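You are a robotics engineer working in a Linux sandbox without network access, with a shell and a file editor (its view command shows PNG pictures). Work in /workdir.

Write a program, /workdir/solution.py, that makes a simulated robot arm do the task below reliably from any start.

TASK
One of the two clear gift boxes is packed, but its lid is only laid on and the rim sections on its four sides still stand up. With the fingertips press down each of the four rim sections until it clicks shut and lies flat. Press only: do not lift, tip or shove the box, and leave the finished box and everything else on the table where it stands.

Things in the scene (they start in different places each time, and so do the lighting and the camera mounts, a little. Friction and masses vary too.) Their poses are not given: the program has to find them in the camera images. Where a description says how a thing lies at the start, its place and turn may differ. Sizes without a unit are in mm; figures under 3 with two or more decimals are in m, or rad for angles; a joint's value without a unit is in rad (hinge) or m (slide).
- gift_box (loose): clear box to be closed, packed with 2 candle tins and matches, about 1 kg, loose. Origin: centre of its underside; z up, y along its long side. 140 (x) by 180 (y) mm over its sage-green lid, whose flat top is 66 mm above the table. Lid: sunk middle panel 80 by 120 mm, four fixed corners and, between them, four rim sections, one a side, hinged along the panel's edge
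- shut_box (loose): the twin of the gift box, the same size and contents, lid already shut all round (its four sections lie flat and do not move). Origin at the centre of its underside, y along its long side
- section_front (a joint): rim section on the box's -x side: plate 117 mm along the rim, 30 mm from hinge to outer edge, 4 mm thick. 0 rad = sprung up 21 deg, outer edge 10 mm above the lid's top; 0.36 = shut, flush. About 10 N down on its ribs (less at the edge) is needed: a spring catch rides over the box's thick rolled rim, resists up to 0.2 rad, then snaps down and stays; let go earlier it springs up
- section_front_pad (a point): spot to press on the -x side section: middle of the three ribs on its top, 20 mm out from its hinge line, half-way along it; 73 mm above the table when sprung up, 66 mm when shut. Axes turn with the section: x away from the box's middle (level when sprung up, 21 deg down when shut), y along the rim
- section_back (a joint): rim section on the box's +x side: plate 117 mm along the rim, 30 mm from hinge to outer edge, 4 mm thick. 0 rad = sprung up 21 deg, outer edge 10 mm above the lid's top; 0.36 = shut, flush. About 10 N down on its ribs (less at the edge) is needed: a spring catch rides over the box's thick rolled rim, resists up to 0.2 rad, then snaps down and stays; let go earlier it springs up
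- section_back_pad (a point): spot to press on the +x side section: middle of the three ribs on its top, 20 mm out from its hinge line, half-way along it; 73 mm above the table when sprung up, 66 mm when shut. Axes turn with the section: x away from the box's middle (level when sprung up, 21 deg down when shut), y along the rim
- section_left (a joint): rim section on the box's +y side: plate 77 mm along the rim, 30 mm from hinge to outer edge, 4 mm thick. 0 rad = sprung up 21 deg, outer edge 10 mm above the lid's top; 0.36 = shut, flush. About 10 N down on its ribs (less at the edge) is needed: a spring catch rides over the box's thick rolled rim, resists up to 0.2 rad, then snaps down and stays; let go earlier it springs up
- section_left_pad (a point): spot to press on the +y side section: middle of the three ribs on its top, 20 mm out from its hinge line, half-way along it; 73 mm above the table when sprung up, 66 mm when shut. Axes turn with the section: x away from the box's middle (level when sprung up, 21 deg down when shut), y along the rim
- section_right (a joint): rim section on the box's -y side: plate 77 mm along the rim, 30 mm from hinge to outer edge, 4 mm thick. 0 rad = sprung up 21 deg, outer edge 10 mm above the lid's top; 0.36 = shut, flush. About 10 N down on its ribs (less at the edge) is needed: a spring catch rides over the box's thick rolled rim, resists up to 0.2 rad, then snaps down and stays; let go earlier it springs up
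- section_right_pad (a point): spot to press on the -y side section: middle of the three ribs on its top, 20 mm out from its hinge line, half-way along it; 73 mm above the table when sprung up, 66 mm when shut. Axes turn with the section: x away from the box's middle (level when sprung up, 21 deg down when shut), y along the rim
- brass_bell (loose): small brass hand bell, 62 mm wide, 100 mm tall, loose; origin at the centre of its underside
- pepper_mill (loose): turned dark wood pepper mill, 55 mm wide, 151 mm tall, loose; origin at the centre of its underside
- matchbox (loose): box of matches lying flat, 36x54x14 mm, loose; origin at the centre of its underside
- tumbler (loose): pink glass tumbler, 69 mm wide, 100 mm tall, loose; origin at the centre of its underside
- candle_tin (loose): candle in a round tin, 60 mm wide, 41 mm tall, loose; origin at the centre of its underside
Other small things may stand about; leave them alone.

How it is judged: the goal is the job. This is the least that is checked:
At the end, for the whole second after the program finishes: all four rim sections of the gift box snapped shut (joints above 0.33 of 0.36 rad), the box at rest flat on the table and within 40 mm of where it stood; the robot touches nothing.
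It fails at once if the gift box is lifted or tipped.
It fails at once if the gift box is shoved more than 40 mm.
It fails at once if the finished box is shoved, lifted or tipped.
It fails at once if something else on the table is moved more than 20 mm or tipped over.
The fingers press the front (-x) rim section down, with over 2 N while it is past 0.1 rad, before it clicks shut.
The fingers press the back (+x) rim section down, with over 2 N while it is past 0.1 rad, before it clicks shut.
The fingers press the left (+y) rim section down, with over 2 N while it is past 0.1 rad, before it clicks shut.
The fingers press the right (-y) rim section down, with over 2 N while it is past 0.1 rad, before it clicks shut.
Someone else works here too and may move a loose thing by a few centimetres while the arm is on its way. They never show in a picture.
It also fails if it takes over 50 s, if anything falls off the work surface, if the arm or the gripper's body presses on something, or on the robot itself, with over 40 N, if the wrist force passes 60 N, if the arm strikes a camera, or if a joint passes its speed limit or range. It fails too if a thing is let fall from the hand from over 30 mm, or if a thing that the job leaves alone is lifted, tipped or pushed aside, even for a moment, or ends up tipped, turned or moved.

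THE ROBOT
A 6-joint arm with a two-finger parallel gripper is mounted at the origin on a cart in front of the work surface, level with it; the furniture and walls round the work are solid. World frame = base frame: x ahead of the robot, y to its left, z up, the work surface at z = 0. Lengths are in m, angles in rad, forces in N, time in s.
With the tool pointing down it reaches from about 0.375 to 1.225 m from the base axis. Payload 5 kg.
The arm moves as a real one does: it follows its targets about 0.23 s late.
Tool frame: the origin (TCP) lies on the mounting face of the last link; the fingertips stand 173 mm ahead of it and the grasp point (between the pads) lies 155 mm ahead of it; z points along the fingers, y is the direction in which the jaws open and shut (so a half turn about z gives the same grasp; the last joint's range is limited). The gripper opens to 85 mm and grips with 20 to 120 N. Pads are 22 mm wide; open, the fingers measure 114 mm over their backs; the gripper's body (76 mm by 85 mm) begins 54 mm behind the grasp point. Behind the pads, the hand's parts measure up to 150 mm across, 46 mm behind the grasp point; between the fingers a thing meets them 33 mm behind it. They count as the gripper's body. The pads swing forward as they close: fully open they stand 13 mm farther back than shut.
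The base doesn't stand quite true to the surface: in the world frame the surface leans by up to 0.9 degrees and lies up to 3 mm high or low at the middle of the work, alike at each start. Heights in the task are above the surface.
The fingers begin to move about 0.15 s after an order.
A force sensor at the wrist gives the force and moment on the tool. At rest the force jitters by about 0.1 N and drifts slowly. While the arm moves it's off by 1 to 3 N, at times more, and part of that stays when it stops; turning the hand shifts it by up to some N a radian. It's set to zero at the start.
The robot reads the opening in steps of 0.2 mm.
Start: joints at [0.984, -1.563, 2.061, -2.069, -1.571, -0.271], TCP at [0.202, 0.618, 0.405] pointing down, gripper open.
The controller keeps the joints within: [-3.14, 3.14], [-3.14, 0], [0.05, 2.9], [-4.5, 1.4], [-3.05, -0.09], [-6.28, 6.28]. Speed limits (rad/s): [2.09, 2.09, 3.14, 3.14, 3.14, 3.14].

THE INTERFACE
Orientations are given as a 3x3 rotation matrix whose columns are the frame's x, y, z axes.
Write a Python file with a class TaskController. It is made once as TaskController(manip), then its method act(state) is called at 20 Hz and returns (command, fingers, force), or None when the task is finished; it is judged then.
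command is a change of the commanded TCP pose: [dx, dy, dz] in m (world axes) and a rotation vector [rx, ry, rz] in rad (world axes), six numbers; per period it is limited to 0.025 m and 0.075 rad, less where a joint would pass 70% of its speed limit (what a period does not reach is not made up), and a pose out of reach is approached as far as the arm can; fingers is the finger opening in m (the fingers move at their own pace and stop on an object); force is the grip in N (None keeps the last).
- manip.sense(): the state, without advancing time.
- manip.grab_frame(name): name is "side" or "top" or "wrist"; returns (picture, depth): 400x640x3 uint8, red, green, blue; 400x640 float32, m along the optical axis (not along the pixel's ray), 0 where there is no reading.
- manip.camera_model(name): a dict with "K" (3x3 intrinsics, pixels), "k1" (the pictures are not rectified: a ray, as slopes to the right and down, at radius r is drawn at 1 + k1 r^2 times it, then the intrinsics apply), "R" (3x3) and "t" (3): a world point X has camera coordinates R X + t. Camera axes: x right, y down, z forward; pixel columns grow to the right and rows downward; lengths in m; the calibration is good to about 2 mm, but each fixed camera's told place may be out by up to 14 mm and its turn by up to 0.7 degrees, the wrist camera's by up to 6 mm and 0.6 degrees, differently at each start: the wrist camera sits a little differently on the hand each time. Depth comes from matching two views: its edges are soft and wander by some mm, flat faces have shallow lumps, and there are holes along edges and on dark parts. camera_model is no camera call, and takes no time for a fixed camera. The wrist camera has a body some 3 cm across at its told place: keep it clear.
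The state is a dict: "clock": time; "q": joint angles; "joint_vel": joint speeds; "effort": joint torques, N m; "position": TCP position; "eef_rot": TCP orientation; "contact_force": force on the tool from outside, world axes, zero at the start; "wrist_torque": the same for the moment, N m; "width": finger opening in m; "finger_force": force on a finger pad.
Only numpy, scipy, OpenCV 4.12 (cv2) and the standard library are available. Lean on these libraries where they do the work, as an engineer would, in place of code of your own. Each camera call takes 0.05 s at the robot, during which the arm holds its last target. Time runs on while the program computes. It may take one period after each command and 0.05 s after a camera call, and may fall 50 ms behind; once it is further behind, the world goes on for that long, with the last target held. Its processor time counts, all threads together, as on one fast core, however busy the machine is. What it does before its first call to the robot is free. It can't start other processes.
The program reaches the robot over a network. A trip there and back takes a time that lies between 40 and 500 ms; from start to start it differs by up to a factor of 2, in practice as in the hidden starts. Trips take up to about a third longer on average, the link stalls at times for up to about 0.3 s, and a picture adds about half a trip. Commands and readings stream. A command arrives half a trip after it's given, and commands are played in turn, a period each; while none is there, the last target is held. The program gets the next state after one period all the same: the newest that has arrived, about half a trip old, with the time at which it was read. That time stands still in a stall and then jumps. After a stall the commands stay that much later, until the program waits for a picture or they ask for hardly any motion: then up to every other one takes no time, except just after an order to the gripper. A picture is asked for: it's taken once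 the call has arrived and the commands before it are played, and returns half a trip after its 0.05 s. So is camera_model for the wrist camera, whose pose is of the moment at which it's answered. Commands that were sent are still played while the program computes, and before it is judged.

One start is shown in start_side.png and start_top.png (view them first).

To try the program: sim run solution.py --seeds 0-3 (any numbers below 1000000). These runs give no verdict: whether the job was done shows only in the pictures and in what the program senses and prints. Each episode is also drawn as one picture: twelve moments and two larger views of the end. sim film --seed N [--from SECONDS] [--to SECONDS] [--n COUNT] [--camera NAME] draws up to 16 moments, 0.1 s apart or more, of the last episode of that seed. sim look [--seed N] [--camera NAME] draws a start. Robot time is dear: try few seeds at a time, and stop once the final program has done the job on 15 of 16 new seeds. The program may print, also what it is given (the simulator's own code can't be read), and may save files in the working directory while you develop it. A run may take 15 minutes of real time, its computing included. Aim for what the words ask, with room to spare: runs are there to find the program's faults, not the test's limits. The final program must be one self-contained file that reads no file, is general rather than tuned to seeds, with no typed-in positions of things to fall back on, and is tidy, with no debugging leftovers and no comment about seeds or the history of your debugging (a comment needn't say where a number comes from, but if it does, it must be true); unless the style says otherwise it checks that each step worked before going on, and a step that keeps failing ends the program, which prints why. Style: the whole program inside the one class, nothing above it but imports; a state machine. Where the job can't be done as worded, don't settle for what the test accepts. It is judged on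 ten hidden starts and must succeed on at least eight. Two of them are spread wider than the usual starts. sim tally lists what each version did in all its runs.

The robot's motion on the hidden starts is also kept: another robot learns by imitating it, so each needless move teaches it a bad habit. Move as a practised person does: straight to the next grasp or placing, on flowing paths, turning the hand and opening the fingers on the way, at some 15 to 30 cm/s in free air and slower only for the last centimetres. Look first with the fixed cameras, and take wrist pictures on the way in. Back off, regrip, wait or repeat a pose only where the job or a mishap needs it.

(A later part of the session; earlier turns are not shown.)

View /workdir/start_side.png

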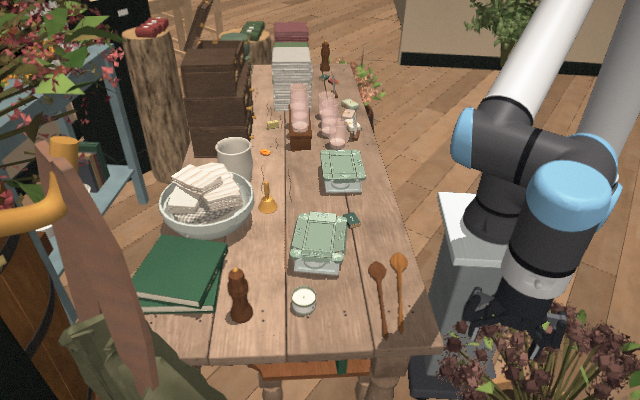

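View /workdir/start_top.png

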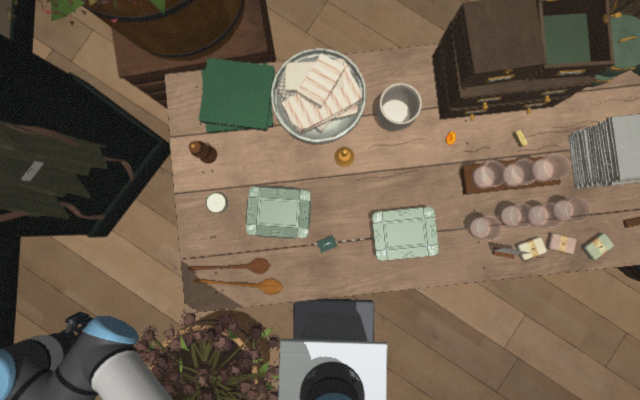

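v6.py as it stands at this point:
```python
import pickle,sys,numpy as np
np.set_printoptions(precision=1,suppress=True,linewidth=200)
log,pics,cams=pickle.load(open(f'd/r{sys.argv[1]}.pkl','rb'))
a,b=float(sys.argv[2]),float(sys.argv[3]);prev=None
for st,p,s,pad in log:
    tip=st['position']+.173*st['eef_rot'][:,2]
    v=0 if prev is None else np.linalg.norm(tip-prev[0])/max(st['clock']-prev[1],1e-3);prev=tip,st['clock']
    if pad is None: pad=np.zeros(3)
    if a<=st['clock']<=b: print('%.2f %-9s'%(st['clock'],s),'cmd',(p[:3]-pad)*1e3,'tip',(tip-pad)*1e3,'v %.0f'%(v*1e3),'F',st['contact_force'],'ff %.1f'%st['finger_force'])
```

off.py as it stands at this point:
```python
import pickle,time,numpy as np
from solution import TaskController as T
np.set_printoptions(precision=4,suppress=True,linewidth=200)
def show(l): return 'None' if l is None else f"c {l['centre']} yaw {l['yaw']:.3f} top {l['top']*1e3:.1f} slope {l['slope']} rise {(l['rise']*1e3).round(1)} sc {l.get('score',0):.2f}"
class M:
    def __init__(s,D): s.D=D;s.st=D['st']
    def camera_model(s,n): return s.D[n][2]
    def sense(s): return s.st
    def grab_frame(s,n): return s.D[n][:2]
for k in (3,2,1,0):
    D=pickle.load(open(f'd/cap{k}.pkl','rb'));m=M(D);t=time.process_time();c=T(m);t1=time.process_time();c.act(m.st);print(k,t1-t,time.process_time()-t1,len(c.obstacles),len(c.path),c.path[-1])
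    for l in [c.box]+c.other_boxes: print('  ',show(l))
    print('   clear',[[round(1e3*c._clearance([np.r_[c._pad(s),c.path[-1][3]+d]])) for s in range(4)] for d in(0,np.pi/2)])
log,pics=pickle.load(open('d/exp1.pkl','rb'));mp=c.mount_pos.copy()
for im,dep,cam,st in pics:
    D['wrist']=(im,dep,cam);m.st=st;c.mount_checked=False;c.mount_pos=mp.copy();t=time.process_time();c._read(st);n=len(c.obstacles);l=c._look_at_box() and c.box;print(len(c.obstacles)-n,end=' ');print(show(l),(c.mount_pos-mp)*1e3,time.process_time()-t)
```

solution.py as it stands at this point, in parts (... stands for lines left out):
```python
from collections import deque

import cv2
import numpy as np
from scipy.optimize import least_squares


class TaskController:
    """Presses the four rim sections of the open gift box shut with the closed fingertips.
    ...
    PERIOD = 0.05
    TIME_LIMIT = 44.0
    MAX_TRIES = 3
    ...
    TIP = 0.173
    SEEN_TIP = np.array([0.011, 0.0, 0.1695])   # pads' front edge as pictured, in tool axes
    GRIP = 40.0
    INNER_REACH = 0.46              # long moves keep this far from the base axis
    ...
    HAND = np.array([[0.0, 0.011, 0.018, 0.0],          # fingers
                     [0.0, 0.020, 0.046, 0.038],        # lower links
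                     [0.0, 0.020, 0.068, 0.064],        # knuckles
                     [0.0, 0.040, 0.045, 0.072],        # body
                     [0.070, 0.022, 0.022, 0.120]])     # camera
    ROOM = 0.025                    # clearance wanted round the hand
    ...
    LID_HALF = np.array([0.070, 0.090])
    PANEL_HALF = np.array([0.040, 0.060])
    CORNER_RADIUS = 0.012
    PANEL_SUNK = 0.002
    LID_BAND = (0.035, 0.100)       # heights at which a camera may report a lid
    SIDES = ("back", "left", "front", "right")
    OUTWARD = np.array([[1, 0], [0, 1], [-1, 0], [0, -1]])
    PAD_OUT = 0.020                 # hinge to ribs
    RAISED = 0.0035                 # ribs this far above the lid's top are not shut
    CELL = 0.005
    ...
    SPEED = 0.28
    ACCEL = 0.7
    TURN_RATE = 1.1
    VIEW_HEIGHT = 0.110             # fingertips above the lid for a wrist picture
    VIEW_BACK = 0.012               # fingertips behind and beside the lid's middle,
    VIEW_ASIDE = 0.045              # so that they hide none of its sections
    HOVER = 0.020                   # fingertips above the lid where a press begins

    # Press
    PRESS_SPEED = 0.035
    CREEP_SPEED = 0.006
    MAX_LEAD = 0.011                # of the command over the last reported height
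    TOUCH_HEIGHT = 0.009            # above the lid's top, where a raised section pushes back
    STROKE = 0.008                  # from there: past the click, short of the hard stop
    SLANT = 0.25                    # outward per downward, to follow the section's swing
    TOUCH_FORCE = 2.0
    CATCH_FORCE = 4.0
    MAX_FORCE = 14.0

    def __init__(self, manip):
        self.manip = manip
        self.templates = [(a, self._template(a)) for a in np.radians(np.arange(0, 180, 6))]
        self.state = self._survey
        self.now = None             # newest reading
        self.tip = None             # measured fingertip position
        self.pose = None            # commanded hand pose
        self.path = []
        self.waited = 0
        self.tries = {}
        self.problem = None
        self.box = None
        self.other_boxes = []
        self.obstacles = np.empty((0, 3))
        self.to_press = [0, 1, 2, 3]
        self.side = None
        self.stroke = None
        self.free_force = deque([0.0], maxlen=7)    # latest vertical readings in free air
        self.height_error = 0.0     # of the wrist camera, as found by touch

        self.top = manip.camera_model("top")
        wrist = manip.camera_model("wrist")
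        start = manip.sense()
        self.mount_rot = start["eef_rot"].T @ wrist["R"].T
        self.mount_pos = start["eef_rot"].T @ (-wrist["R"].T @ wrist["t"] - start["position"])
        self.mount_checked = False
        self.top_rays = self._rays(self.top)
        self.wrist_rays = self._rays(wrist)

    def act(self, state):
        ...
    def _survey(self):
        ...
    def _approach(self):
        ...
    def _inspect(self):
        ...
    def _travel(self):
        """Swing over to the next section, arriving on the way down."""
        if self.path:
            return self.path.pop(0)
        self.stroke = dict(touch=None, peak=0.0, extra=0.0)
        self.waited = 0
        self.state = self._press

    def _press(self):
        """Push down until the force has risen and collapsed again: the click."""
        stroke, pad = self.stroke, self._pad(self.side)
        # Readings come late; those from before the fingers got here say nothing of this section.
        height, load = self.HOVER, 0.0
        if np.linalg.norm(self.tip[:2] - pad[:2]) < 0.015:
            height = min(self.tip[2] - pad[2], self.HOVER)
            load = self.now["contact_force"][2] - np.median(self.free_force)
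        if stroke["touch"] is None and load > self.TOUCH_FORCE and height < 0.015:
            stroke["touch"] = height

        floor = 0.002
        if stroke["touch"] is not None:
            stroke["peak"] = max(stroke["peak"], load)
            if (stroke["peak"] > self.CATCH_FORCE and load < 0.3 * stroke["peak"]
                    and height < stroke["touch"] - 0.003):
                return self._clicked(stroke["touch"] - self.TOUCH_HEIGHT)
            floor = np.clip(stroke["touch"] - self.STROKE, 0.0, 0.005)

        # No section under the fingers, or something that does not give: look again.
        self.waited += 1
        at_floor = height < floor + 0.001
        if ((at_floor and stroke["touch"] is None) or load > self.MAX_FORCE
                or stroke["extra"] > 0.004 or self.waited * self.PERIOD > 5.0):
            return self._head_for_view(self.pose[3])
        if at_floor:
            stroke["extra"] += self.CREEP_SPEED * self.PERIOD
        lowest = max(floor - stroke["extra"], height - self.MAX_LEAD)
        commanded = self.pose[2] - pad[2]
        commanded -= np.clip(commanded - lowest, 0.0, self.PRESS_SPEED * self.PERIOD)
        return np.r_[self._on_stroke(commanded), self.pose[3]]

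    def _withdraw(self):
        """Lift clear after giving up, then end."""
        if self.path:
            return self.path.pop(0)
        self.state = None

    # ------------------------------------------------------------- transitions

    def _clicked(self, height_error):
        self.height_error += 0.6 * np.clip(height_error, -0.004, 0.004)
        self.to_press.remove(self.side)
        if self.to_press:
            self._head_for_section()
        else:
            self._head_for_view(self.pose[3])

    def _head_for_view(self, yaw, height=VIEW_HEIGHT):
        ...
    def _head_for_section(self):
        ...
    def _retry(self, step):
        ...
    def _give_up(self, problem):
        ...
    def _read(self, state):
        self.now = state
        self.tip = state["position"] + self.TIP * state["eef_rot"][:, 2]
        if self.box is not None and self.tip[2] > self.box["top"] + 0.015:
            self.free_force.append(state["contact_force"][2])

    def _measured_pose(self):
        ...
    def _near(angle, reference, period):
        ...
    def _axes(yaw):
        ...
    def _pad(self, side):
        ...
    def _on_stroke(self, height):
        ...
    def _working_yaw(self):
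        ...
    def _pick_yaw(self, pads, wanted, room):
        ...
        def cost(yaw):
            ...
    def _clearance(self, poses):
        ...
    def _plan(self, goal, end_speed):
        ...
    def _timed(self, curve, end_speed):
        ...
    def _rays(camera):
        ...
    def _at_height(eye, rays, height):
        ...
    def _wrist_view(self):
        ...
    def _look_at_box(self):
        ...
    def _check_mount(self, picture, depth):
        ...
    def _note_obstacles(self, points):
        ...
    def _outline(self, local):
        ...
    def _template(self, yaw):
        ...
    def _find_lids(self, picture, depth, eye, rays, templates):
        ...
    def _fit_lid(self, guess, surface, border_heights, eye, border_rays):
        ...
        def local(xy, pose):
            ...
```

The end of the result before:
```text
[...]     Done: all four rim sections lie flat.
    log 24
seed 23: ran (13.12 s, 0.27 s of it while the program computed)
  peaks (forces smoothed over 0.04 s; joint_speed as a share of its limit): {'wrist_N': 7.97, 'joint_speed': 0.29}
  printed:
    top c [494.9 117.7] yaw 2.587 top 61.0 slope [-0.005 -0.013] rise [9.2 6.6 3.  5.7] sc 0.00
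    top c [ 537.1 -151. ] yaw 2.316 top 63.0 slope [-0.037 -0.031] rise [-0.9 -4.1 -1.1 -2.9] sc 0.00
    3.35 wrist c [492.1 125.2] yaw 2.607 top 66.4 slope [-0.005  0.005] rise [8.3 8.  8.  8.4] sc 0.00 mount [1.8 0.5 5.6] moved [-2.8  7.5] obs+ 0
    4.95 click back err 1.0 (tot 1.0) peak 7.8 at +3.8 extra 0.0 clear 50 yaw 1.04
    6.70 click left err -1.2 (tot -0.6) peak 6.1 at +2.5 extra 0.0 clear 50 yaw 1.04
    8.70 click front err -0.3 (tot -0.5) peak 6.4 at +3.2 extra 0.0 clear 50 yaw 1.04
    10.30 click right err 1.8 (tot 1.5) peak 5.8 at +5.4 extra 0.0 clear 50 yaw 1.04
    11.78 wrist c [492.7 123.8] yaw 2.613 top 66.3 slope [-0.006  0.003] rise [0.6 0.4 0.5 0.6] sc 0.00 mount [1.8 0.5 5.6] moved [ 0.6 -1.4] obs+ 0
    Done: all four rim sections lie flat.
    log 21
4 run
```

```bash
cd /workdir; python3 v6.py 20 8.6 11.6 | cut -c1-120 | uniq; echo;  python3 v6.py 23 6.8 7.6
```

View /workdir/pics/film_22_21.png

```bash
cd /workdir; ls -t pics | head -6
```

```text
8.60 _press    cmd [0. 0. 9.] tip [10.6 -0.9 24.3] v 90 F [-0.7 -1.2 -0.2] ff 0.0
8.60 _press    cmd [0. 0. 9.] tip [10.6 -0.9 24.3] v 0 F [-0.7 -1.2 -0.2] ff 0.0
8.95 _press    cmd [-0.4  0.2  7.3] tip [ 1.  -0.2 11.7] v 45 F [ 0.1 -1.4 -0.2] ff 0.0
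9.00 _press    cmd [-0.7  0.5  5.5] tip [ 0.6 -0.2 10.9] v 18 F [ 0.4 -1.6  0.1] ff 0.0
9.05 _press    cmd [-1.1  0.7  3.8] tip [ 0.4 -0.1 10.3] v 12 F [ 0.5 -1.7  0.9] ff 0.3
9.10 _press    cmd [-1.5  0.9  2. ] tip [ 0.3 -0.1  9.9] v 8 F [ 0.6 -1.   1. ] ff 0.3
9.15 _press    cmd [-1.5  0.9  2. ] tip [ 0.2 -0.   9.6] v 7 F [ 0.6 -0.9  0.7] ff 0.3
9.20 _press    cmd [-1.5  0.9  2. ] tip [ 0.1 -0.   9.4] v 4 F [ 0.5 -0.9  0.9] ff 0.3
9.25 _press    cmd [-1.5  0.9  2. ] tip [0.1 0.  9.3] v 3 F [ 0.5 -0.7  1.4] ff 0.5
9.30 _press    cmd [-1.5  0.9  2. ] tip [0.1 0.  9.2] v 2 F [ 0.7 -0.8  1.6] ff 0.6
9.35 _press    cmd [-1.5  0.9  2. ] tip [0.1 0.  9.2] v 1 F [ 0.7 -0.6  1.6] ff 0.7
9.40 _press    cmd [-1.5  0.9  2. ] tip [0.  0.  9.1] v 1 F [ 0.5 -0.4  1.8] ff 0.8
9.45 _press    cmd [-1.7  1.1  1. ] tip [0. 0. 9.] v 2 F [ 0.3 -0.1  2.3] ff 1.0
9.45 _press    cmd [-1.7  1.1  1. ] tip [0. 0. 9.] v 0 F [ 0.3 -0.1  2.3] ff 1.0
9.80 _press    cmd [-1.7  1.1  1. ] tip [-1.3  0.8  3.3] v 17 F [-0.5 -0.4  2. ] ff 1.0
9.85 _press    cmd [-1.7  1.1  1. ] tip [-1.3  0.9  2.9] v 9 F [-0.1 -0.5  1.2] ff 0.5
9.90 _press    cmd [-1.7  1.1  1. ] tip [-1.4  0.9  2.6] v 5 F [ 0.3 -1.3  0.2] ff 0.1
9.95 _press    cmd [-1.7  1.1  1. ] tip [-1.4  0.9  2.4] v 5 F [ 0.4 -1.5  0.3] ff 0.0
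10.00 _press    cmd [-1.7  1.1  1. ] tip [-1.5  0.9  2.1] v 6 F [ 0.5 -1.4  0.2] ff 0.0
10.05 _press    cmd [-1.7  1.1  0.7] tip [-1.5  1.   1.8] v 5 F [ 0.6 -1.4  0.3] ff 0.0
10.10 _press    cmd [-1.8  1.2  0.4] tip [-1.6  1.   1.6] v 5 F [ 0.2 -1.6  0.6] ff 0.0
10.15 _press    cmd [-1.9  1.2  0.1] tip [-1.6  1.   1.4] v 3 F [ 0.1 -1.6  0.4] ff 0.0
10.20 _press    cmd [-1.9  1.2 -0.2] tip [-1.7  1.   1.3] v 3 F [ 0.3 -1.3  0.3] ff 0.0
10.25 _press    cmd [-2.   1.3 -0.5] tip [-1.7  1.   1.2] v 1 F [ 0.2 -1.5  0.5] ff 0.0
10.30 _press    cmd [-2.1  1.3 -0.8] tip [-1.7  1.1  1.1] v 2 F [ 0.3 -1.4  0.4] ff 0.0
10.30 _press    cmd [-2.1  1.4 -1.1] tip [-1.7  1.1  1.1] v 0 F [ 0.3 -1.4  0.4] ff 0.0
10.30 _press    cmd [-2.2  1.4 -1.4] tip [-1.7  1.1  1.1] v 0 F [ 0.3 -1.4  0.4] ff 0.0
10.30 _press    cmd [-2.3  1.4 -1.7] tip [-1.7  1.1  1.1] v 0 F [ 0.3 -1.4  0.4] ff 0.0
10.30 _press    cmd [-2.3  1.5 -2. ] tip [-1.7  1.1  1.1] v 0 F [ 0.3 -1.4  0.4] ff 0.0
10.30 _press    cmd [-2.4  1.5 -2.3] tip [-1.7  1.1  1.1] v 0 F [ 0.3 -1.4  0.4] ff 0.0
10.30 _press    cmd [-2.4  1.6 -2.6] tip [-1.7  1.1  1.1] v 0 F [ 0.3 -1.4  0.4] ff 0.0
10.65 _press    cmd [-2.5  1.6 -2.9] tip [-1.7  1.1  0.9] v 1 F [ 0.1 -1.3  0.3] ff 0.0
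10.70 _press    cmd [-2.6  1.6 -3.2] tip [-1.8  1.1  0.7] v 4 F [ 0.5 -1.6  0.4] ff 0.0
10.75 _approach cmd [-2.6  1.6 -2.4] tip [-1.8  1.2  0.5] v 5 F [ 0.3 -1.5  0.2] ff 0.0
10.80 _approach cmd [-2.5  1.5  0. ] tip [-1.9  1.2  0.2] v 5 F [ 0.2 -1.4  0.3] ff 0.0
10.85 _approach cmd [-2.4  1.2  4. ] tip [-1.9  1.2 -0. ] v 5 F [ 0.3 -1.1  2.8] ff 1.3
10.90 _approach cmd [-1.9  0.3  9.6] tip [-1.9  1.2 -0.2] v 4 F [-1.2  0.8  7.2] ff 3.5
10.95 _approach cmd [-1.  -1.7 16.5] tip [-1.9  1.1 -0.4] v 3 F [-2.4  2.3 11.3] ff 5.5
11.00 _approach cmd [ 0.5 -5.  24.6] tip [-1.9  1.1 -0.6] v 4 F [-3.3  3.9 14.9] ff 7.4
11.05 _approach cmd [ 2.8 -9.9 33.5] tip [-1.9  1.1 -0.8] v 4 F [-4.3  5.1 18.5] ff 9.3
11.10 _approach cmd [  5.9 -16.5  43.1] tip [-1.9  1.  -0.9] v 3 F [-4.6  4.4 21. ] ff 10.5
11.15 _approach cmd [  9.7 -24.6  53. ] tip [-1.9  0.9 -1.1] v 4 F [-5.1  5.  24. ] ff 12.0
11.15 _approach cmd [ 13.8 -33.3  62.4] tip [-1.9  0.9 -1.1] v 0 F [-5.1  5.  24. ] ff 12.0
11.15 _approach cmd [ 17.9 -42.1  71.5] tip [-1.9  0.9 -1.1] v 0 F [-5.1  5.  24. ] ff 12.0
11.15 _approach cmd [ 21.7 -50.1  79.8] tip [-1.9  0.9 -1.1] v 0 F [-5.1  5.  24. ] ff 12.0
11.15 _approach cmd [ 24.9 -56.9  87. ] tip [-1.9  0.9 -1.1] v 0 F [-5.1  5.  24. ] ff 12.0
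11.15 _approach cmd [ 27.5 -62.6  93.3] tip [-1.9  0.9 -1.1] v 0 F [-5.1  5.  24. ] ff 12.0
11.15 _approach cmd [ 29.6 -67.1  98.6] tip [-1.9  0.9 -1.1] v 0 F [-5.1  5.  24. ] ff 12.0
11.50 _approach cmd [ 31.2 -70.4 102.8] tip [-2.1  0.4  5.7] v 20 F [ 0.5 -1.2 -0.4] ff 0.0
11.55 _approach cmd [ 32.3 -72.7 105.9] tip [-1.4 -0.9 10.4] v 98 F [ 0.5 -0.1  0.4] ff 0.0
11.60 _approach cmd [ 32.9 -74.1 107.8] tip [-0.3 -3.2 16.2] v 127 F [ 0.5 -0.9  0.6] ff 0.0

6.81 _press    cmd [ 0.5  0.3 11.2] tip [ 5.7  8.5 23.8] v 86 F [ 1.8 -0.5 -0.2] ff 0.0
6.86 _press    cmd [0.1 0.1 9.5] tip [ 4.4  6.1 21.7] v 69 F [ 1.7 -0.9  0.4] ff 0.0
6.91 _press    cmd [-0.1 -0.   8.7] tip [ 3.5  4.4 19.7] v 57 F [ 1.9 -0.6 -0.2] ff 0.0
6.96 _press    cmd [-0.5 -0.3  6.9] tip [ 2.7  3.1 17.8] v 48 F [ 1.1 -0.7  0.5] ff 0.0
7.01 _press    cmd [-0.8 -0.5  5.2] tip [ 2.   2.2 15.9] v 44 F [ 1.6 -0.2  1. ] ff 0.0
7.06 _press    cmd [-1.2 -0.7  3.4] tip [ 1.5  1.5 14.1] v 40 F [ 1.9 -0.3  0.7] ff 0.0
7.11 _press    cmd [-1.5 -0.9  2. ] tip [ 1.   1.  12.5] v 35 F [ 1.7 -0.3 -0.4] ff 0.0
7.16 _press    cmd [-1.5 -0.9  2. ] tip [ 0.6  0.6 10.9] v 35 F [2.1 0.1 1.1] ff 0.4
7.21 _press    cmd [-1.7 -0.9  1.3] tip [0.2 0.3 9.3] v 34 F [0.7 0.9 3.8] ff 1.8
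7.26 _press    cmd [-1.7 -0.9  1.3] tip [-0.1 -0.1  7.7] v 32 F [-0.1  0.6  5.8] ff 2.9
7.31 _press    cmd [-1.7 -0.9  1.3] tip [-0.5 -0.4  6.3] v 30 F [-0.1  0.8  5. ] ff 2.6
7.36 _press    cmd [-1.7 -0.9  1.3] tip [-0.8 -0.5  5. ] v 26 F [0.3 0.5 3.3] ff 1.7
7.41 _travel   cmd [-100.8   12.6    2.6] tip [-100.1   12.9    4.4] v 23 F [1.6 0.2 1.1] ff 0.5
7.46 _travel   cmd [-100.6   12.6    5.1] tip [-100.3   12.8    3.6] v 17 F [1.9 0.  0.2] ff 0.0
7.51 _travel   cmd [-99.7  12.5   9.3] tip [-100.5   12.8    3. ] v 12 F [ 1.7 -0.1  0.1] ff 0.0
7.56 _travel   cmd [-97.4  12.3  14.8] tip [-100.6   12.7    2.6] v 7 F [ 1.8 -0.2 -0.3] ff 0.0
```

```text
The path /workdir/pics/film_22_21.png does not exist. Please provide a valid path.
```

```text
film_25_23.png
film_25_22.png
film_25_21.png
film_25_20.png
film_21_15.png
film_20_16.png
```

```bash
cd /workdir; python3 - <<'E'
s=open('solution.py').read()
def rep(a,b):
    global s
    assert s.count(a)==1,a
    s=s.replace(a,b)
rep("from collections import deque\n\n","")
rep("""        self.stroke = None
        self.free_force = deque([0.0], maxlen=7)    # latest vertical readings in free air
""","""        self.touch = None           # height at which the section began to push back
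        self.creep = 0.0            # extra depth given to a section that still resists
""")
rep("""        if self.box is not None and self.tip[2] > self.box["top"] + 0.015:
            self.free_force.append(state["contact_force"][2])
""","")
rep("""    TOUCH_FORCE = 2.0
    CATCH_FORCE = 4.0
    MAX_FORCE = 14.0
""","""    TOUCH_FORCE = 0.9               # on a finger pad, which reads about half the load
    FREE_FORCE = 0.4                # on a finger pad, once the section has snapped away
    MAX_FORCE = 14.0                # at the wrist
""")
a=s.index("        self.stroke = dict(");b=s.index("        commanded = self.pose[2] - pad[2]")
s=s[:a]+'''        self.touch, self.creep, self.waited = None, 0.0, 0
        self.state = self._press

    def _press(self):
        """Push down until the section has pushed back and then snapped away: the click."""
        pad = self._pad(self.side)
        # Readings come late; those from before the fingers got here say nothing of this section.
        height, push, load = self.HOVER, 0.0, 0.0
        if np.linalg.norm(self.tip[:2] - pad[:2]) < 0.015:
            height = min(self.tip[2] - pad[2], self.HOVER)
            push, load = self.now["finger_force"], self.now["contact_force"][2]
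        if self.touch is None and push > self.TOUCH_FORCE:
            self.touch = height

        floor = 0.002
        if self.touch is not None:
            if push < self.FREE_FORCE and height < self.touch - 0.002:
                return self._clicked()
            floor = np.clip(self.touch - self.STROKE, 0.0, 0.008)

        # No section under the fingers, or something that does not give: look again.
        self.waited += 1
        at_floor = height < floor + 0.001
        if ((at_floor and self.touch is None) or load > self.MAX_FORCE
                or self.creep > 0.003 or self.waited * self.PERIOD > 5.0):
            return self._head_for_view(self.pose[3])
        if at_floor:
            self.creep += self.CREEP_SPEED * self.PERIOD
        lowest = max(floor - self.creep, height - self.MAX_LEAD)
'''+s[b:]
rep("""    def _clicked(self, height_error):
        self.height_error += 0.6 * np.clip(height_error, -0.004, 0.004)
""","""    def _clicked(self):
        self.height_error += 0.5 * np.clip(self.touch - self.TOUCH_HEIGHT, -0.002, 0.006)
""")
rep("CREEP_SPEED = 0.006","CREEP_SPEED = 0.004")
open('solution.py','w').write(s)
w=open('wrap.txt').read()
a=w.index("    def _clicked");b=w.index("    def act")
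w=w[:a]+"""    def _clicked(s):
        pad=s._pad(s.side);e=s.touch-s.TOUCH_HEIGHT;pk=max(l[0]['contact_force'][2] for l in s.log[-12:])
        print('%.2f click %s err %.1f peak %.1f at +%.1f creep %.1f clear %.0f yaw %.2f'%(s.now['clock'],s.SIDES[s.side],e*1e3,pk,(s.tip[2]-pad[2])*1e3,s.creep*1e3,s._clearance([np.r_[pad,s.pose[3]]])*1e3,s.pose[3]))
        return super()._clicked()
"""+w[b:]
open('wrap.txt','w').write(w.replace(" sc {l.get('score',0):.2f}",""))
E
t(){ (cat solution.py wrap.txt inj.txt; echo "MODE='$1';ARG=np.array($2)") > t_$3.py; echo "== $1 $2"; sim run t_$3.py --seeds $3 | grep -v "top c\|drawn"; }
t lag 0 15; t late [0.01,-.012] 24; cat solution.py
```

View /workdir/pics/film_25_21.png

```text
== lag 0
seed 15: ran (20.26 s, 0.24 s of it while the program computed)
  peaks (forces smoothed over 0.04 s; joint_speed as a share of its limit): {'wrist_N': 7.82, 'joint_speed': 0.33}
  printed:
    5.05 wrist c [ 482.8 -314.1] yaw 1.003 top 64.9 slope [0.009 0.008] rise [8.4 8.  7.7 8.5] mount [-0.5  6.4  4.4] moved [ 0.7 -4.5] obs+ 0
    7.25 click back err 1.5 peak 6.6 at +3.7 creep 0.0 clear 50 yaw -0.57
    9.85 click left err 0.2 peak 2.7 at +2.8 creep 0.0 clear 50 yaw -0.57
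    14.54 wrist c [ 481.  -315.5] yaw 1.017 top 65.0 slope [0.008 0.01 ] rise [0.5 0.2 0.2 8.5] mount [-0.5  6.4  4.4] moved [-1.8 -1.5] obs+ 4
    16.74 click right err 1.5 peak 4.7 at +3.7 creep 0.0 clear 42 yaw -0.55
    18.93 wrist c [ 481.5 -315.9] yaw 1.013 top 64.5 slope [0.008 0.009] rise [0.3 0.4 0.4 0.7] mount [-0.5  6.4  4.4] moved [ 0.5 -0.4] obs+ 0
    Done: all four rim sections lie flat.
    log 25
1 run
== late [0.01,-.012]
seed 24: ran (14.37 s, 0.23 s of it while the program computed)
  peaks (forces smoothed over 0.04 s; joint_speed as a share of its limit): {'wrist_N': 11.6, 'joint_speed': 0.33}
  printed:
    4.43 wrist c [ 489.5 -257.3] yaw 1.972 top 67.6 slope [ 0.008 -0.009] rise [8.5 8.3 8.1 8.2] mount [-4.2  5.8 -2. ] moved [  9.9 -14.5] obs+ 13
    6.44 click back err -4.9 peak 10.7 at +0.3 creep 0.4 clear 50 yaw 0.40
    8.14 click right err -0.6 peak 6.2 at +2.5 creep 0.0 clear 50 yaw 0.40
    9.84 click front err 1.1 peak 5.7 at +3.1 creep 0.0 clear 11 yaw 0.40
    11.69 click left err -3.6 peak 10.7 at +1.3 creep 0.0 clear 49 yaw 0.40
    13.03 wrist c [ 488.5 -260.1] yaw 1.967 top 67.9 slope [ 0.015 -0.   ] rise [-0.3  0.6  0.8  0.8] mount [-4.2  5.8 -2. ] moved [-14.9   4.5] obs+ 32
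    Done: all four rim sections lie flat.
    log 26
1 run
import cv2
import numpy as np
from scipy.optimize import least_squares


class TaskController:
    """Presses the four rim sections of the open gift box shut with the closed fingertips.

    survey -> approach -> inspect -> (travel -> press) x 4 -> approach -> inspect -> finished

    Each state is a method that returns the next hand pose, or None if it only changed state.
    A hand pose is (x, y, z, yaw) of the fingertips, with the tool pointing down.
    """

    PERIOD = 0.05
    TIME_LIMIT = 44.0
    MAX_TRIES = 3

    # Hand
    TIP = 0.173
    SEEN_TIP = np.array([0.011, 0.0, 0.1695])   # pads' front edge as pictured, in tool axes
    GRIP = 40.0
    INNER_REACH = 0.46              # long moves keep this far from the base axis
    # Closed hand as blocks: centre x, half x, half y, height of the underside above the tips.
    HAND = np.array([[0.0, 0.011, 0.018, 0.0],          # fingers
                     [0.0, 0.020, 0.046, 0.038],        # lower links
                     [0.0, 0.020, 0.068, 0.064],        # knuckles
                     [0.0, 0.040, 0.045, 0.072],        # body
                     [0.070, 0.022, 0.022, 0.120]])     # camera
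    ROOM = 0.025                    # clearance wanted round the hand

    # Lid
    LID_HALF = np.array([0.070, 0.090])
    PANEL_HALF = np.array([0.040, 0.060])
    CORNER_RADIUS = 0.012
    PANEL_SUNK = 0.002
    LID_BAND = (0.035, 0.100)       # heights at which a camera may report a lid
    SIDES = ("back", "left", "front", "right")
    OUTWARD = np.array([[1, 0], [0, 1], [-1, 0], [0, -1]])
    PAD_OUT = 0.020                 # hinge to ribs
    RAISED = 0.0035                 # ribs this far above the lid's top are not shut
    CELL = 0.005

    # Motion
    SPEED = 0.28
    ACCEL = 0.7
    TURN_RATE = 1.1
    VIEW_HEIGHT = 0.110             # fingertips above the lid for a wrist picture
    VIEW_BACK = 0.012               # fingertips behind and beside the lid's middle,
    VIEW_ASIDE = 0.045              # so that they hide none of its sections
    HOVER = 0.020                   # fingertips above the lid where a press begins

    # Press
    PRESS_SPEED = 0.035
    CREEP_SPEED = 0.004
    MAX_LEAD = 0.011                # of the command over the last reported height
    TOUCH_HEIGHT = 0.009            # above the lid's top, where a raised section pushes back
    STROKE = 0.008                  # from there: past the click, short of the hard stop
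    SLANT = 0.25                    # outward per downward, to follow the section's swing
    TOUCH_FORCE = 0.9               # on a finger pad, which reads about half the load
    FREE_FORCE = 0.4                # on a finger pad, once the section has snapped away
    MAX_FORCE = 14.0                # at the wrist

    def __init__(self, manip):
        self.manip = manip
        self.templates = [(a, self._template(a)) for a in np.radians(np.arange(0, 180, 6))]
        self.state = self._survey
        self.now = None             # newest reading
        self.tip = None             # measured fingertip position
        self.pose = None            # commanded hand pose
        self.path = []
        self.waited = 0
        self.tries = {}
        self.problem = None
        self.box = None
        self.other_boxes = []
        self.obstacles = np.empty((0, 3))
        self.to_press = [0, 1, 2, 3]
        self.side = None
        self.touch = None           # height at which the section began to push back
        self.creep = 0.0            # extra depth given to a section that still resists
        self.height_error = 0.0     # of the wrist camera, as found by touch

        self.top = manip.camera_model("top")
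        wrist = manip.camera_model("wrist")
        start = manip.sense()
        self.mount_rot = start["eef_rot"].T @ wrist["R"].T
        self.mount_pos = start["eef_rot"].T @ (-wrist["R"].T @ wrist["t"] - start["position"])
        self.mount_checked = False
        self.top_rays = self._rays(self.top)
        self.wrist_rays = self._rays(wrist)

    def act(self, state):
        self._read(state)
        if self.pose is None:
            self.pose = self._measured_pose()
        if state["clock"] > self.TIME_LIMIT and self.problem is None:
            self._give_up("out of time")
        target = None
        while target is None:
            if self.state is None:
                return None
            target = self.state()
        step, self.pose = target - self.pose, target
        return np.r_[step[:3], 0.0, 0.0, step[3]], 0.0, self.GRIP

    # ------------------------------------------------------------------ states

    def _survey(self):
        """Find the boxes from above and head for the one whose rim stands higher."""
        picture, depth = self.manip.grab_frame("top")
        eye = -self.top["R"].T @ self.top["t"]
        rays = self.top_rays @ self.top["R"].astype(np.float32)
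        lids = self._find_lids(picture, depth, eye, rays, self.templates)
        lids.sort(key=lambda lid: -np.nanmean(lid["rise"]))
        if not lids or (len(lids) == 1 and np.nanmean(lids[0]["rise"]) < 0.001):
            self._retry("no open box in the top picture")
            return self.pose
        self.box, self.other_boxes = lids[0], lids[1:]
        points = eye + rays[depth > 0] * depth[depth > 0, None]
        self._note_obstacles(points[np.linalg.norm(points[:, :2] - self.tip[:2], axis=1) > 0.25])
        self._head_for_view(self._working_yaw())

    def _approach(self):
        """Go to the viewing pose and let the arm catch up."""
        if self.path:
            return self.path.pop(0)
        if np.linalg.norm(self.tip - self.pose[:3]) < 0.006:
            self.state = self._inspect
            return None
        self.waited += 1
        if self.waited * self.PERIOD > 2.0 and self._retry("the viewing pose was not reached"):
            yaw, self.pose = self.pose[3], self._measured_pose()
            self._head_for_view(yaw)
        return self.pose

    def _inspect(self):
        """Locate the lid with the wrist camera and see which sections stand up."""
        if not self._look_at_box():
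            if self._retry("the box is not in the wrist picture"):
                self._head_for_view(self.pose[3], self.VIEW_HEIGHT + 0.08)
            return None
        rise = self.box["rise"]
        if self.side is None and not (rise > self.RAISED).any():
            if not self.other_boxes:
                return self._give_up("no box has a raised rim section")
            self.box = self.other_boxes.pop(0)
            return self._head_for_view(self._working_yaw())

        # A section that is out of sight keeps what touch has said of it.
        self.to_press = [side for side in range(4) if rise[side] > self.RAISED
                         or (np.isnan(rise[side]) and side in self.to_press)]
        if self.to_press:
            return self._head_for_section()
        print("Done: all four rim sections lie flat.")
        self.state = None

    def _travel(self):
        """Swing over to the next section, arriving on the way down."""
        if self.path:
            return self.path.pop(0)
        self.touch, self.creep, self.waited = None, 0.0, 0
        self.state = self._press

    def _press(self):
        """Push down until the section has pushed back and then snapped away: the click."""
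        pad = self._pad(self.side)
        # Readings come late; those from before the fingers got here say nothing of this section.
        height, push, load = self.HOVER, 0.0, 0.0
        if np.linalg.norm(self.tip[:2] - pad[:2]) < 0.015:
            height = min(self.tip[2] - pad[2], self.HOVER)
            push, load = self.now["finger_force"], self.now["contact_force"][2]
        if self.touch is None and push > self.TOUCH_FORCE:
            self.touch = height

        floor = 0.002
        if self.touch is not None:
            if push < self.FREE_FORCE and height < self.touch - 0.002:
                return self._clicked()
            floor = np.clip(self.touch - self.STROKE, 0.0, 0.008)

        # No section under the fingers, or something that does not give: look again.
        self.waited += 1
        at_floor = height < floor + 0.001
        if ((at_floor and self.touch is None) or load > self.MAX_FORCE
                or self.creep > 0.003 or self.waited * self.PERIOD > 5.0):
            return self._head_for_view(self.pose[3])
        if at_floor:
            self.creep += self.CREEP_SPEED * self.PERIOD
        lowest = max(floor - self.creep, height - self.MAX_LEAD)
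        commanded = self.pose[2] - pad[2]
        commanded -= np.clip(commanded - lowest, 0.0, self.PRESS_SPEED * self.PERIOD)
        return np.r_[self._on_stroke(commanded), self.pose[3]]

    def _withdraw(self):
        """Lift clear after giving up, then end."""
        if self.path:
            return self.path.pop(0)
        self.state = None

    # ------------------------------------------------------------- transitions

    def _clicked(self):
        self.height_error += 0.5 * np.clip(self.touch - self.TOUCH_HEIGHT, -0.002, 0.006)
        self.to_press.remove(self.side)
        if self.to_press:
            self._head_for_section()
        else:
            self._head_for_view(self.pose[3])

    def _head_for_view(self, yaw, height=VIEW_HEIGHT):
        axes = self._axes(yaw)
        aside = np.copysign(self.VIEW_ASIDE, (self.pose[:2] - self.box["centre"]) @ axes[:, 1])
        x, y = self.box["centre"] + axes @ [-self.VIEW_BACK, aside]
        goal = np.array([x, y, self.box["top"] + height, yaw])
        while self._clearance([goal]) < self.ROOM and goal[2] < self.box["top"] + 0.2:
            goal[2] += 0.02
        self.path = self._plan(goal, 0.0)
        self.waited = 0
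        self.state = self._approach

    def _head_for_section(self):
        """Take the nearest raised section, turning the hand only if it needs the room."""
        self.side = min(self.to_press, key=lambda s: np.linalg.norm(self._pad(s) - self.pose[:3]))
        if not self._retry(f"the {self.SIDES[self.side]} section does not click shut"):
            return
        pad = self._pad(self.side)
        yaw = self._pick_yaw([pad], self.pose[3], self.ROOM / 2)
        if self._clearance([np.r_[pad, yaw]]) <= 0.0:
            return self._give_up(f"no room for the hand at the {self.SIDES[self.side]} section")
        self.path = self._plan(np.r_[self._on_stroke(self.HOVER), yaw], self.PRESS_SPEED)
        self.state = self._travel

    def _retry(self, step):
        """Count a try of a step; give up and return False once it has had all its tries."""
        self.tries[step] = self.tries.get(step, 0) + 1
        if self.tries[step] > self.MAX_TRIES:
            self._give_up(step)
        return self.problem is None

    def _give_up(self, problem):
        print(f"Giving up: {problem}.")
        self.problem = problem
        goal = self.pose.copy()
        goal[2] = max(goal[2], self.LID_BAND[1] + self.VIEW_HEIGHT)
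        self.path = self._timed(np.linspace(self.pose, goal, 100), 0.0)
        self.state = self._withdraw

    # ------------------------------------------------------------------ motion

    def _read(self, state):
        self.now = state
        self.tip = state["position"] + self.TIP * state["eef_rot"][:, 2]

    def _measured_pose(self):
        yaw = np.arctan2(self.now["eef_rot"][1, 0], self.now["eef_rot"][0, 0])
        return np.r_[self.tip, yaw if self.pose is None else self._near(yaw, self.pose[3], 2 * np.pi)]

    @staticmethod
    def _near(angle, reference, period):
        """The angle, shifted by whole periods to lie nearest the reference."""
        return angle + period * np.round((reference - angle) / period)

    @staticmethod
    def _axes(yaw):
        return np.array([[np.cos(yaw), -np.sin(yaw)], [np.sin(yaw), np.cos(yaw)]])

    def _pad(self, side):
        """Where the ribs of a section are once it is shut."""
        local = self.OUTWARD[side] * (self.PANEL_HALF + self.PAD_OUT)
        return np.r_[self.box["centre"] + self._axes(self.box["yaw"]) @ local,
                     self.box["top"] + self.box["slope"] @ local + self.height_error]

    def _on_stroke(self, height):
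        """The point this high above the lid on the line along which the section is pressed."""
        outward = self._axes(self.box["yaw"]) @ self.OUTWARD[self.side]
        return self._pad(self.side) + np.r_[self.SLANT * (self.TOUCH_HEIGHT - height) * outward, height]

    def _working_yaw(self):
        """One hand yaw for all four sections, between the present one and the arm's bearing."""
        bearing = np.arctan2(self.box["centre"][1], self.box["centre"][0])
        pads = [self._pad(side) for side in range(4)]
        return self._pick_yaw(pads, (self.pose[3] + bearing) / 2, self.ROOM)

    def _pick_yaw(self, pads, wanted, room):
        """The yaw square to the box that leaves room at the pads with the least turn."""
        def cost(yaw):
            lack = room - self._clearance([np.r_[pad, yaw] for pad in pads])
            return abs(yaw - wanted) + 400 * max(lack, 0.0)
        square = self._near(self.box["yaw"], wanted, np.pi / 2)
        return min(square + np.pi / 2 * np.array([0, -1, 1]), key=cost)

    def _clearance(self, poses):
        """Least distance between the hand at these poses and the tall things on the table."""
        least = 2 * self.ROOM
        centre_x, half_x, half_y, underside = self.HAND.T
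        for pose in poses:
            offset = self.obstacles - pose[:3]
            offset = offset[np.abs(offset[:, :2]).max(axis=1) < 0.15]
            x, y = (offset[:, :2] @ self._axes(pose[3])).T
            gaps = np.array([np.abs(x[:, None] - centre_x) - half_x,
                             np.abs(y[:, None]) - half_y, underside - offset[:, 2:]])
            least = np.linalg.norm(gaps.clip(0.0), axis=0).min(initial=least)
        return least

    def _plan(self, goal, end_speed):
        """Poses along the lowest smooth arc to the goal that clears the tall things."""
        start = self.pose
        needed = min(self.ROOM, 0.8 * self._clearance([start, goal]))
        u = np.linspace(0.0, 1.0, 401)[:, None]
        for lift in np.arange(0.0, 0.2, 0.02):
            first, second = (2 * start + goal) / 3, (start + 2 * goal) / 3
            if start[2] < self.box["top"] + self.HOVER:
                first = start + [0.0, 0.0, 0.045, 0.0]
            if end_speed > 0.0:
                second = goal + [0.0, 0.0, 0.022, 0.0]
            if np.linalg.norm(goal[:2] - start[:2]) > 0.25:
                for point in (first, second):
                    point[:2] *= max(1.0, self.INNER_REACH / np.linalg.norm(point[:2]))
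                    point[2] = max(start[2], goal[2])
            first[2] += lift
            second[2] += lift
            curve = ((1 - u) ** 3 * start + 3 * (1 - u) ** 2 * u * first
                     + 3 * (1 - u) * u ** 2 * second + u ** 3 * goal)
            if self._clearance(curve[::20]) >= needed:
                break
        return self._timed(curve, end_speed)

    def _timed(self, curve, end_speed):
        """Resample a curve to one pose a period, within the speed and acceleration limits."""
        steps = np.diff(curve, axis=0)
        lengths = np.maximum(np.linalg.norm(steps[:, :3], axis=1),
                             np.abs(steps[:, 3]) * self.SPEED / self.TURN_RATE) + 1e-9
        along = np.r_[0.0, np.cumsum(lengths)]
        speed = np.sqrt(np.minimum(2 * self.ACCEL * along,
                                   end_speed ** 2 + 2 * self.ACCEL * (along[-1] - along)))
        speed = np.minimum(speed, self.SPEED)
        times = np.r_[0.0, np.cumsum(2 * lengths / (speed[1:] + speed[:-1]))]
        ticks = np.linspace(0.0, times[-1], int(np.ceil(times[-1] / self.PERIOD)) + 1)[1:]
        return list(np.column_stack([np.interp(ticks, times, column) for column in curve.T]))

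    # ------------------------------------------------------------------ vision

    @staticmethod
    def _rays(camera):
        """For each pixel, its ray in camera axes, at unit depth."""
        distortion = np.array([camera["k1"], 0.0, 0.0, 0.0])
        x, y = cv2.initInverseRectificationMap(camera["K"], distortion, None, np.eye(3),
                                               (640, 400), cv2.CV_32FC1)
        return np.dstack([x, y, np.ones_like(x)])

    @staticmethod
    def _at_height(eye, rays, height):
        """Where, in plan, the rays pass this height."""
        return eye[:2] + rays[:, :2] * ((height - eye[2]) / rays[:, 2])[:, None]

    def _wrist_view(self):
        """Take a wrist picture; return it at half size with depth, eye point and world rays."""
        before = self.now
        picture, depth = self.manip.grab_frame("wrist")
        self._read(self.manip.sense())
        if not self.mount_checked:
            self._check_mount(picture, depth)
        # The picture was taken between the two readings, while the arm came to rest.
        position, rot = (0.4 * before[key] + 0.6 * self.now[key] for key in ("position", "eef_rot"))
        rays = self.wrist_rays[::2, ::2] @ (rot @ self.mount_rot).T.astype(np.float32)
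        return picture[::2, ::2], depth[::2, ::2], position + rot @ self.mount_pos, rays

    def _look_at_box(self):
        """Update the box and its surroundings from a wrist picture; False if it is not seen."""
        picture, depth, eye, rays = self._wrist_view()
        last = self.box
        templates = [(self._near(a, last["yaw"], np.pi), template) for a, template in self.templates]
        templates = [item for item in templates if abs(item[0] - last["yaw"]) < 0.6]
        lids = self._find_lids(picture, depth, eye, rays, templates)
        moves = [np.linalg.norm(lid["centre"] - last["centre"]) for lid in lids]
        if not lids or min(moves) > 0.11:
            return False
        self.box = lids[np.argmin(moves)]

        # A small difference is the top camera's error, which the obstacles share.
        self.obstacles[:, 2] += self.box["top"] - last["top"]
        if min(moves) < 0.025:
            self.obstacles[:, :2] += self.box["centre"] - last["centre"]
        points = eye + rays * depth[..., None]
        hand = ((depth > 0) & (points[..., 2] > self.tip[2] - 0.01)).astype(np.uint8)
        self._note_obstacles(points[(depth > 0) & (cv2.dilate(hand, np.ones((17, 17))) == 0)])
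        return True

    def _check_mount(self, picture, depth):
        """Correct the wrist camera's place on the hand by where it sees the closed fingertips."""
        window = np.s_[200:330, 260:410]
        picture, depth = picture[window].astype(np.float32), depth[window]
        rays = self.wrist_rays[window] @ self.mount_rot.T
        x, y, z = np.moveaxis(self.mount_pos + rays * depth[..., None], 2, 0)
        fingers = (depth > 0) & (z < self.TIP + 0.015)
        shafts = fingers & (z > self.TIP - 0.035) & (z < self.TIP - 0.015)
        if self.now["width"] > 0.002 or shafts.sum() < 200:
            return
        middle = np.mean(np.percentile(y[shafts], [5, 95]))
        face = np.median(x[shafts & (np.abs(y - middle) < 0.004)])

        # Depth edges are soft, so the very tip is taken from the colour edge next to them.
        on_face = self.mount_pos + rays * ((face - self.mount_pos[0]) / rays[..., :1])
        rows = np.flatnonzero((fingers & (np.abs(y - middle) < 0.005)).sum(axis=1) > 10)
        rough = max(rows[0], 8)
        columns = np.abs(on_face[rough, :, 1] - middle) < 0.005
        strip = picture[rough - 8:rough + 9, columns]
        contrast = np.abs(strip[2:] - strip[:-2]).mean(axis=(1, 2))
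        inner = np.flatnonzero(contrast > 0.5 * contrast.max())[-1]
        near = np.arange(max(inner - 2, 0), inner + 1)
        edge = rough - 7 + near[contrast[near].argmax()]
        seen = np.array([face, middle, on_face[edge, columns, 2].mean()])
        error = self.SEEN_TIP - seen
        if np.abs(error).max() < 0.012:
            self.mount_pos = self.mount_pos + error
            self.mount_checked = True

    def _note_obstacles(self, points):
        """Keep one point per centimetre cube of whatever stands well above the lid, beside it."""
        tall = points[(points[:, 2] > self.box["top"] + 0.025) & (points[:, 2] < 0.5)]
        gap = self._outline((tall[:, :2] - self.box["centre"]) @ self._axes(self.box["yaw"]))
        cubes, counts = np.unique(np.round(tall[(gap > 0.005) & (gap < 0.45)] / 0.01),
                                  axis=0, return_counts=True)
        self.obstacles = np.vstack([self.obstacles, cubes[counts > 1] * 0.01])

    def _outline(self, local):
        """Signed distance of points, in the box's axes, from the lid's outline."""
        beyond = np.abs(local) - (self.LID_HALF - self.CORNER_RADIUS)
        return (np.linalg.norm(beyond.clip(0.0), axis=-1)
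                + beyond.max(axis=-1).clip(max=0.0) - self.CORNER_RADIUS)

    def _template(self, yaw):
        """Plan view of a lid with a free margin round it; a perfect match scores 1."""
        cells = np.arange(-25, 26) * self.CELL
        distance = self._outline(np.dstack(np.meshgrid(cells, cells, indexing="ij")) @ self._axes(yaw))
        template = (distance < 0.0).astype(np.float32) - ((distance > 0.003) & (distance < 0.015))
        return template / np.abs(template).sum()

    def _find_lids(self, picture, depth, eye, rays, templates):
        """Match the lid's outline to the sage-green parts at lid height; fit each match."""
        points = eye.astype(np.float32) + rays * depth[..., None]
        red, green, blue = cv2.split(picture.astype(np.float32))
        greenness = (green - red) / (red + green + blue + 1.0)
        sage = (greenness > -0.012) & (greenness < 0.1) & (green > blue)
        low, high = self.LID_BAND
        on_lid = sage & (depth > 0) & (points[..., 2] > low) & (points[..., 2] < high)
        mask = (on_lid | (sage & (depth == 0))).astype(np.uint8)
        mask = cv2.morphologyEx(mask, cv2.MORPH_CLOSE, np.ones((3, 3)))
        mask = cv2.morphologyEx(mask, cv2.MORPH_OPEN, np.ones((5, 5)))
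        on_lid &= mask > 0
        if on_lid.sum() < 500:
            return []
        surface = points[on_lid]

        # Plan at lid height: +1 where there is lid, -1 where the camera sees past, else unknown.
        past = (depth > 0) & (mask == 0) & (points[..., 2] < high) & (rays[..., 2] < -0.1)
        free = self._at_height(eye, rays[past], np.median(surface[:, 2]))
        corner = surface[:, :2].min(axis=0) - 0.04
        shape = ((surface[:, :2].max(axis=0) + 0.04 - corner) / self.CELL).astype(int)
        plan = np.zeros(shape, np.float32)
        for group, vote in ((free, -1.0), (surface[:, :2], 1.0)):
            i, j = np.round((group - corner) / self.CELL).astype(int).T
            inside = (i >= 0) & (i < shape[0]) & (j >= 0) & (j < shape[1])
            plan[i[inside], j[inside]] = vote
        scores = np.array([cv2.filter2D(plan, -1, template, borderType=cv2.BORDER_CONSTANT)
                           for _, template in templates])

        # Borders of the mask, less those made by the frame or by something in front of the lid.
        hidden = ((depth > 0) & (points[..., 2] > high + 0.02)).astype(np.uint8)
        hidden[[0, -1]] = hidden[:, [0, -1]] = 1
        border = (mask > cv2.erode(mask, None)) & (cv2.dilate(hidden, np.ones((9, 9))) == 0)

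        lids = []
        while scores.max() > 0.45 and len(lids) < 3:
            k, i, j = np.unravel_index(scores.argmax(), scores.shape)
            scores[:, max(i - 20, 0):i + 21, max(j - 20, 0):j + 21] = 0.0
            guess = np.r_[corner + self.CELL * np.array([i, j]), templates[k][0]]
            lid = self._fit_lid(guess, surface, points[border][:, 2], eye, rays[border])
            if lid is not None:
                lids.append(lid)
        return lids

    def _fit_lid(self, guess, surface, border_heights, eye, border_rays):
        """Refine a lid's pose on its border; measure its top and the rise of each section."""
        def local(xy, pose):
            return (xy - pose[:2]) @ self._axes(pose[2])

        surface = surface[self._outline(local(surface[:, :2], guess)) < 0.01]
        level = np.median(surface[:, 2])
        border = self._at_height(eye, border_rays, border_heights.clip(level - 0.002, level + 0.011))
        border = border[np.abs(self._outline(local(border, guess))) < 0.012]
        if len(border) < 60:
            return None
        fit = least_squares(lambda pose: self._outline(local(border, pose)), guess,
                            loss="soft_l1", f_scale=0.002, x_scale=[1.0, 1.0, 10.0], ftol=1e-4)
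        if np.median(np.abs(fit.fun)) > 0.005:
            return None

        xy, z = local(surface[:, :2], fit.x), surface[:, 2]
        panel = (np.abs(xy) < self.PANEL_HALF - 0.009).all(axis=1)
        if panel.sum() < 100:
            return None
        plane = np.linalg.lstsq(np.c_[xy[panel], np.ones(panel.sum())], z[panel], rcond=None)[0]
        slope, top = plane[:2], plane[2] + self.PANEL_SUNK
        above = z - top - xy @ slope
        rise = np.full(4, np.nan)
        for side, outward in enumerate(self.OUTWARD):
            half = np.where(outward != 0, 0.005, self.PANEL_HALF - 0.012)
            ribs = (np.abs(xy - outward * (self.PANEL_HALF + self.PAD_OUT)) < half).all(axis=1)
            if ribs.sum() > 20:
                rise[side] = np.median(above[ribs])
        if np.isnan(rise).sum() > 2:
            return None
        return dict(centre=fit.x[:2], yaw=fit.x[2], top=top, slope=slope, rise=rise)
```

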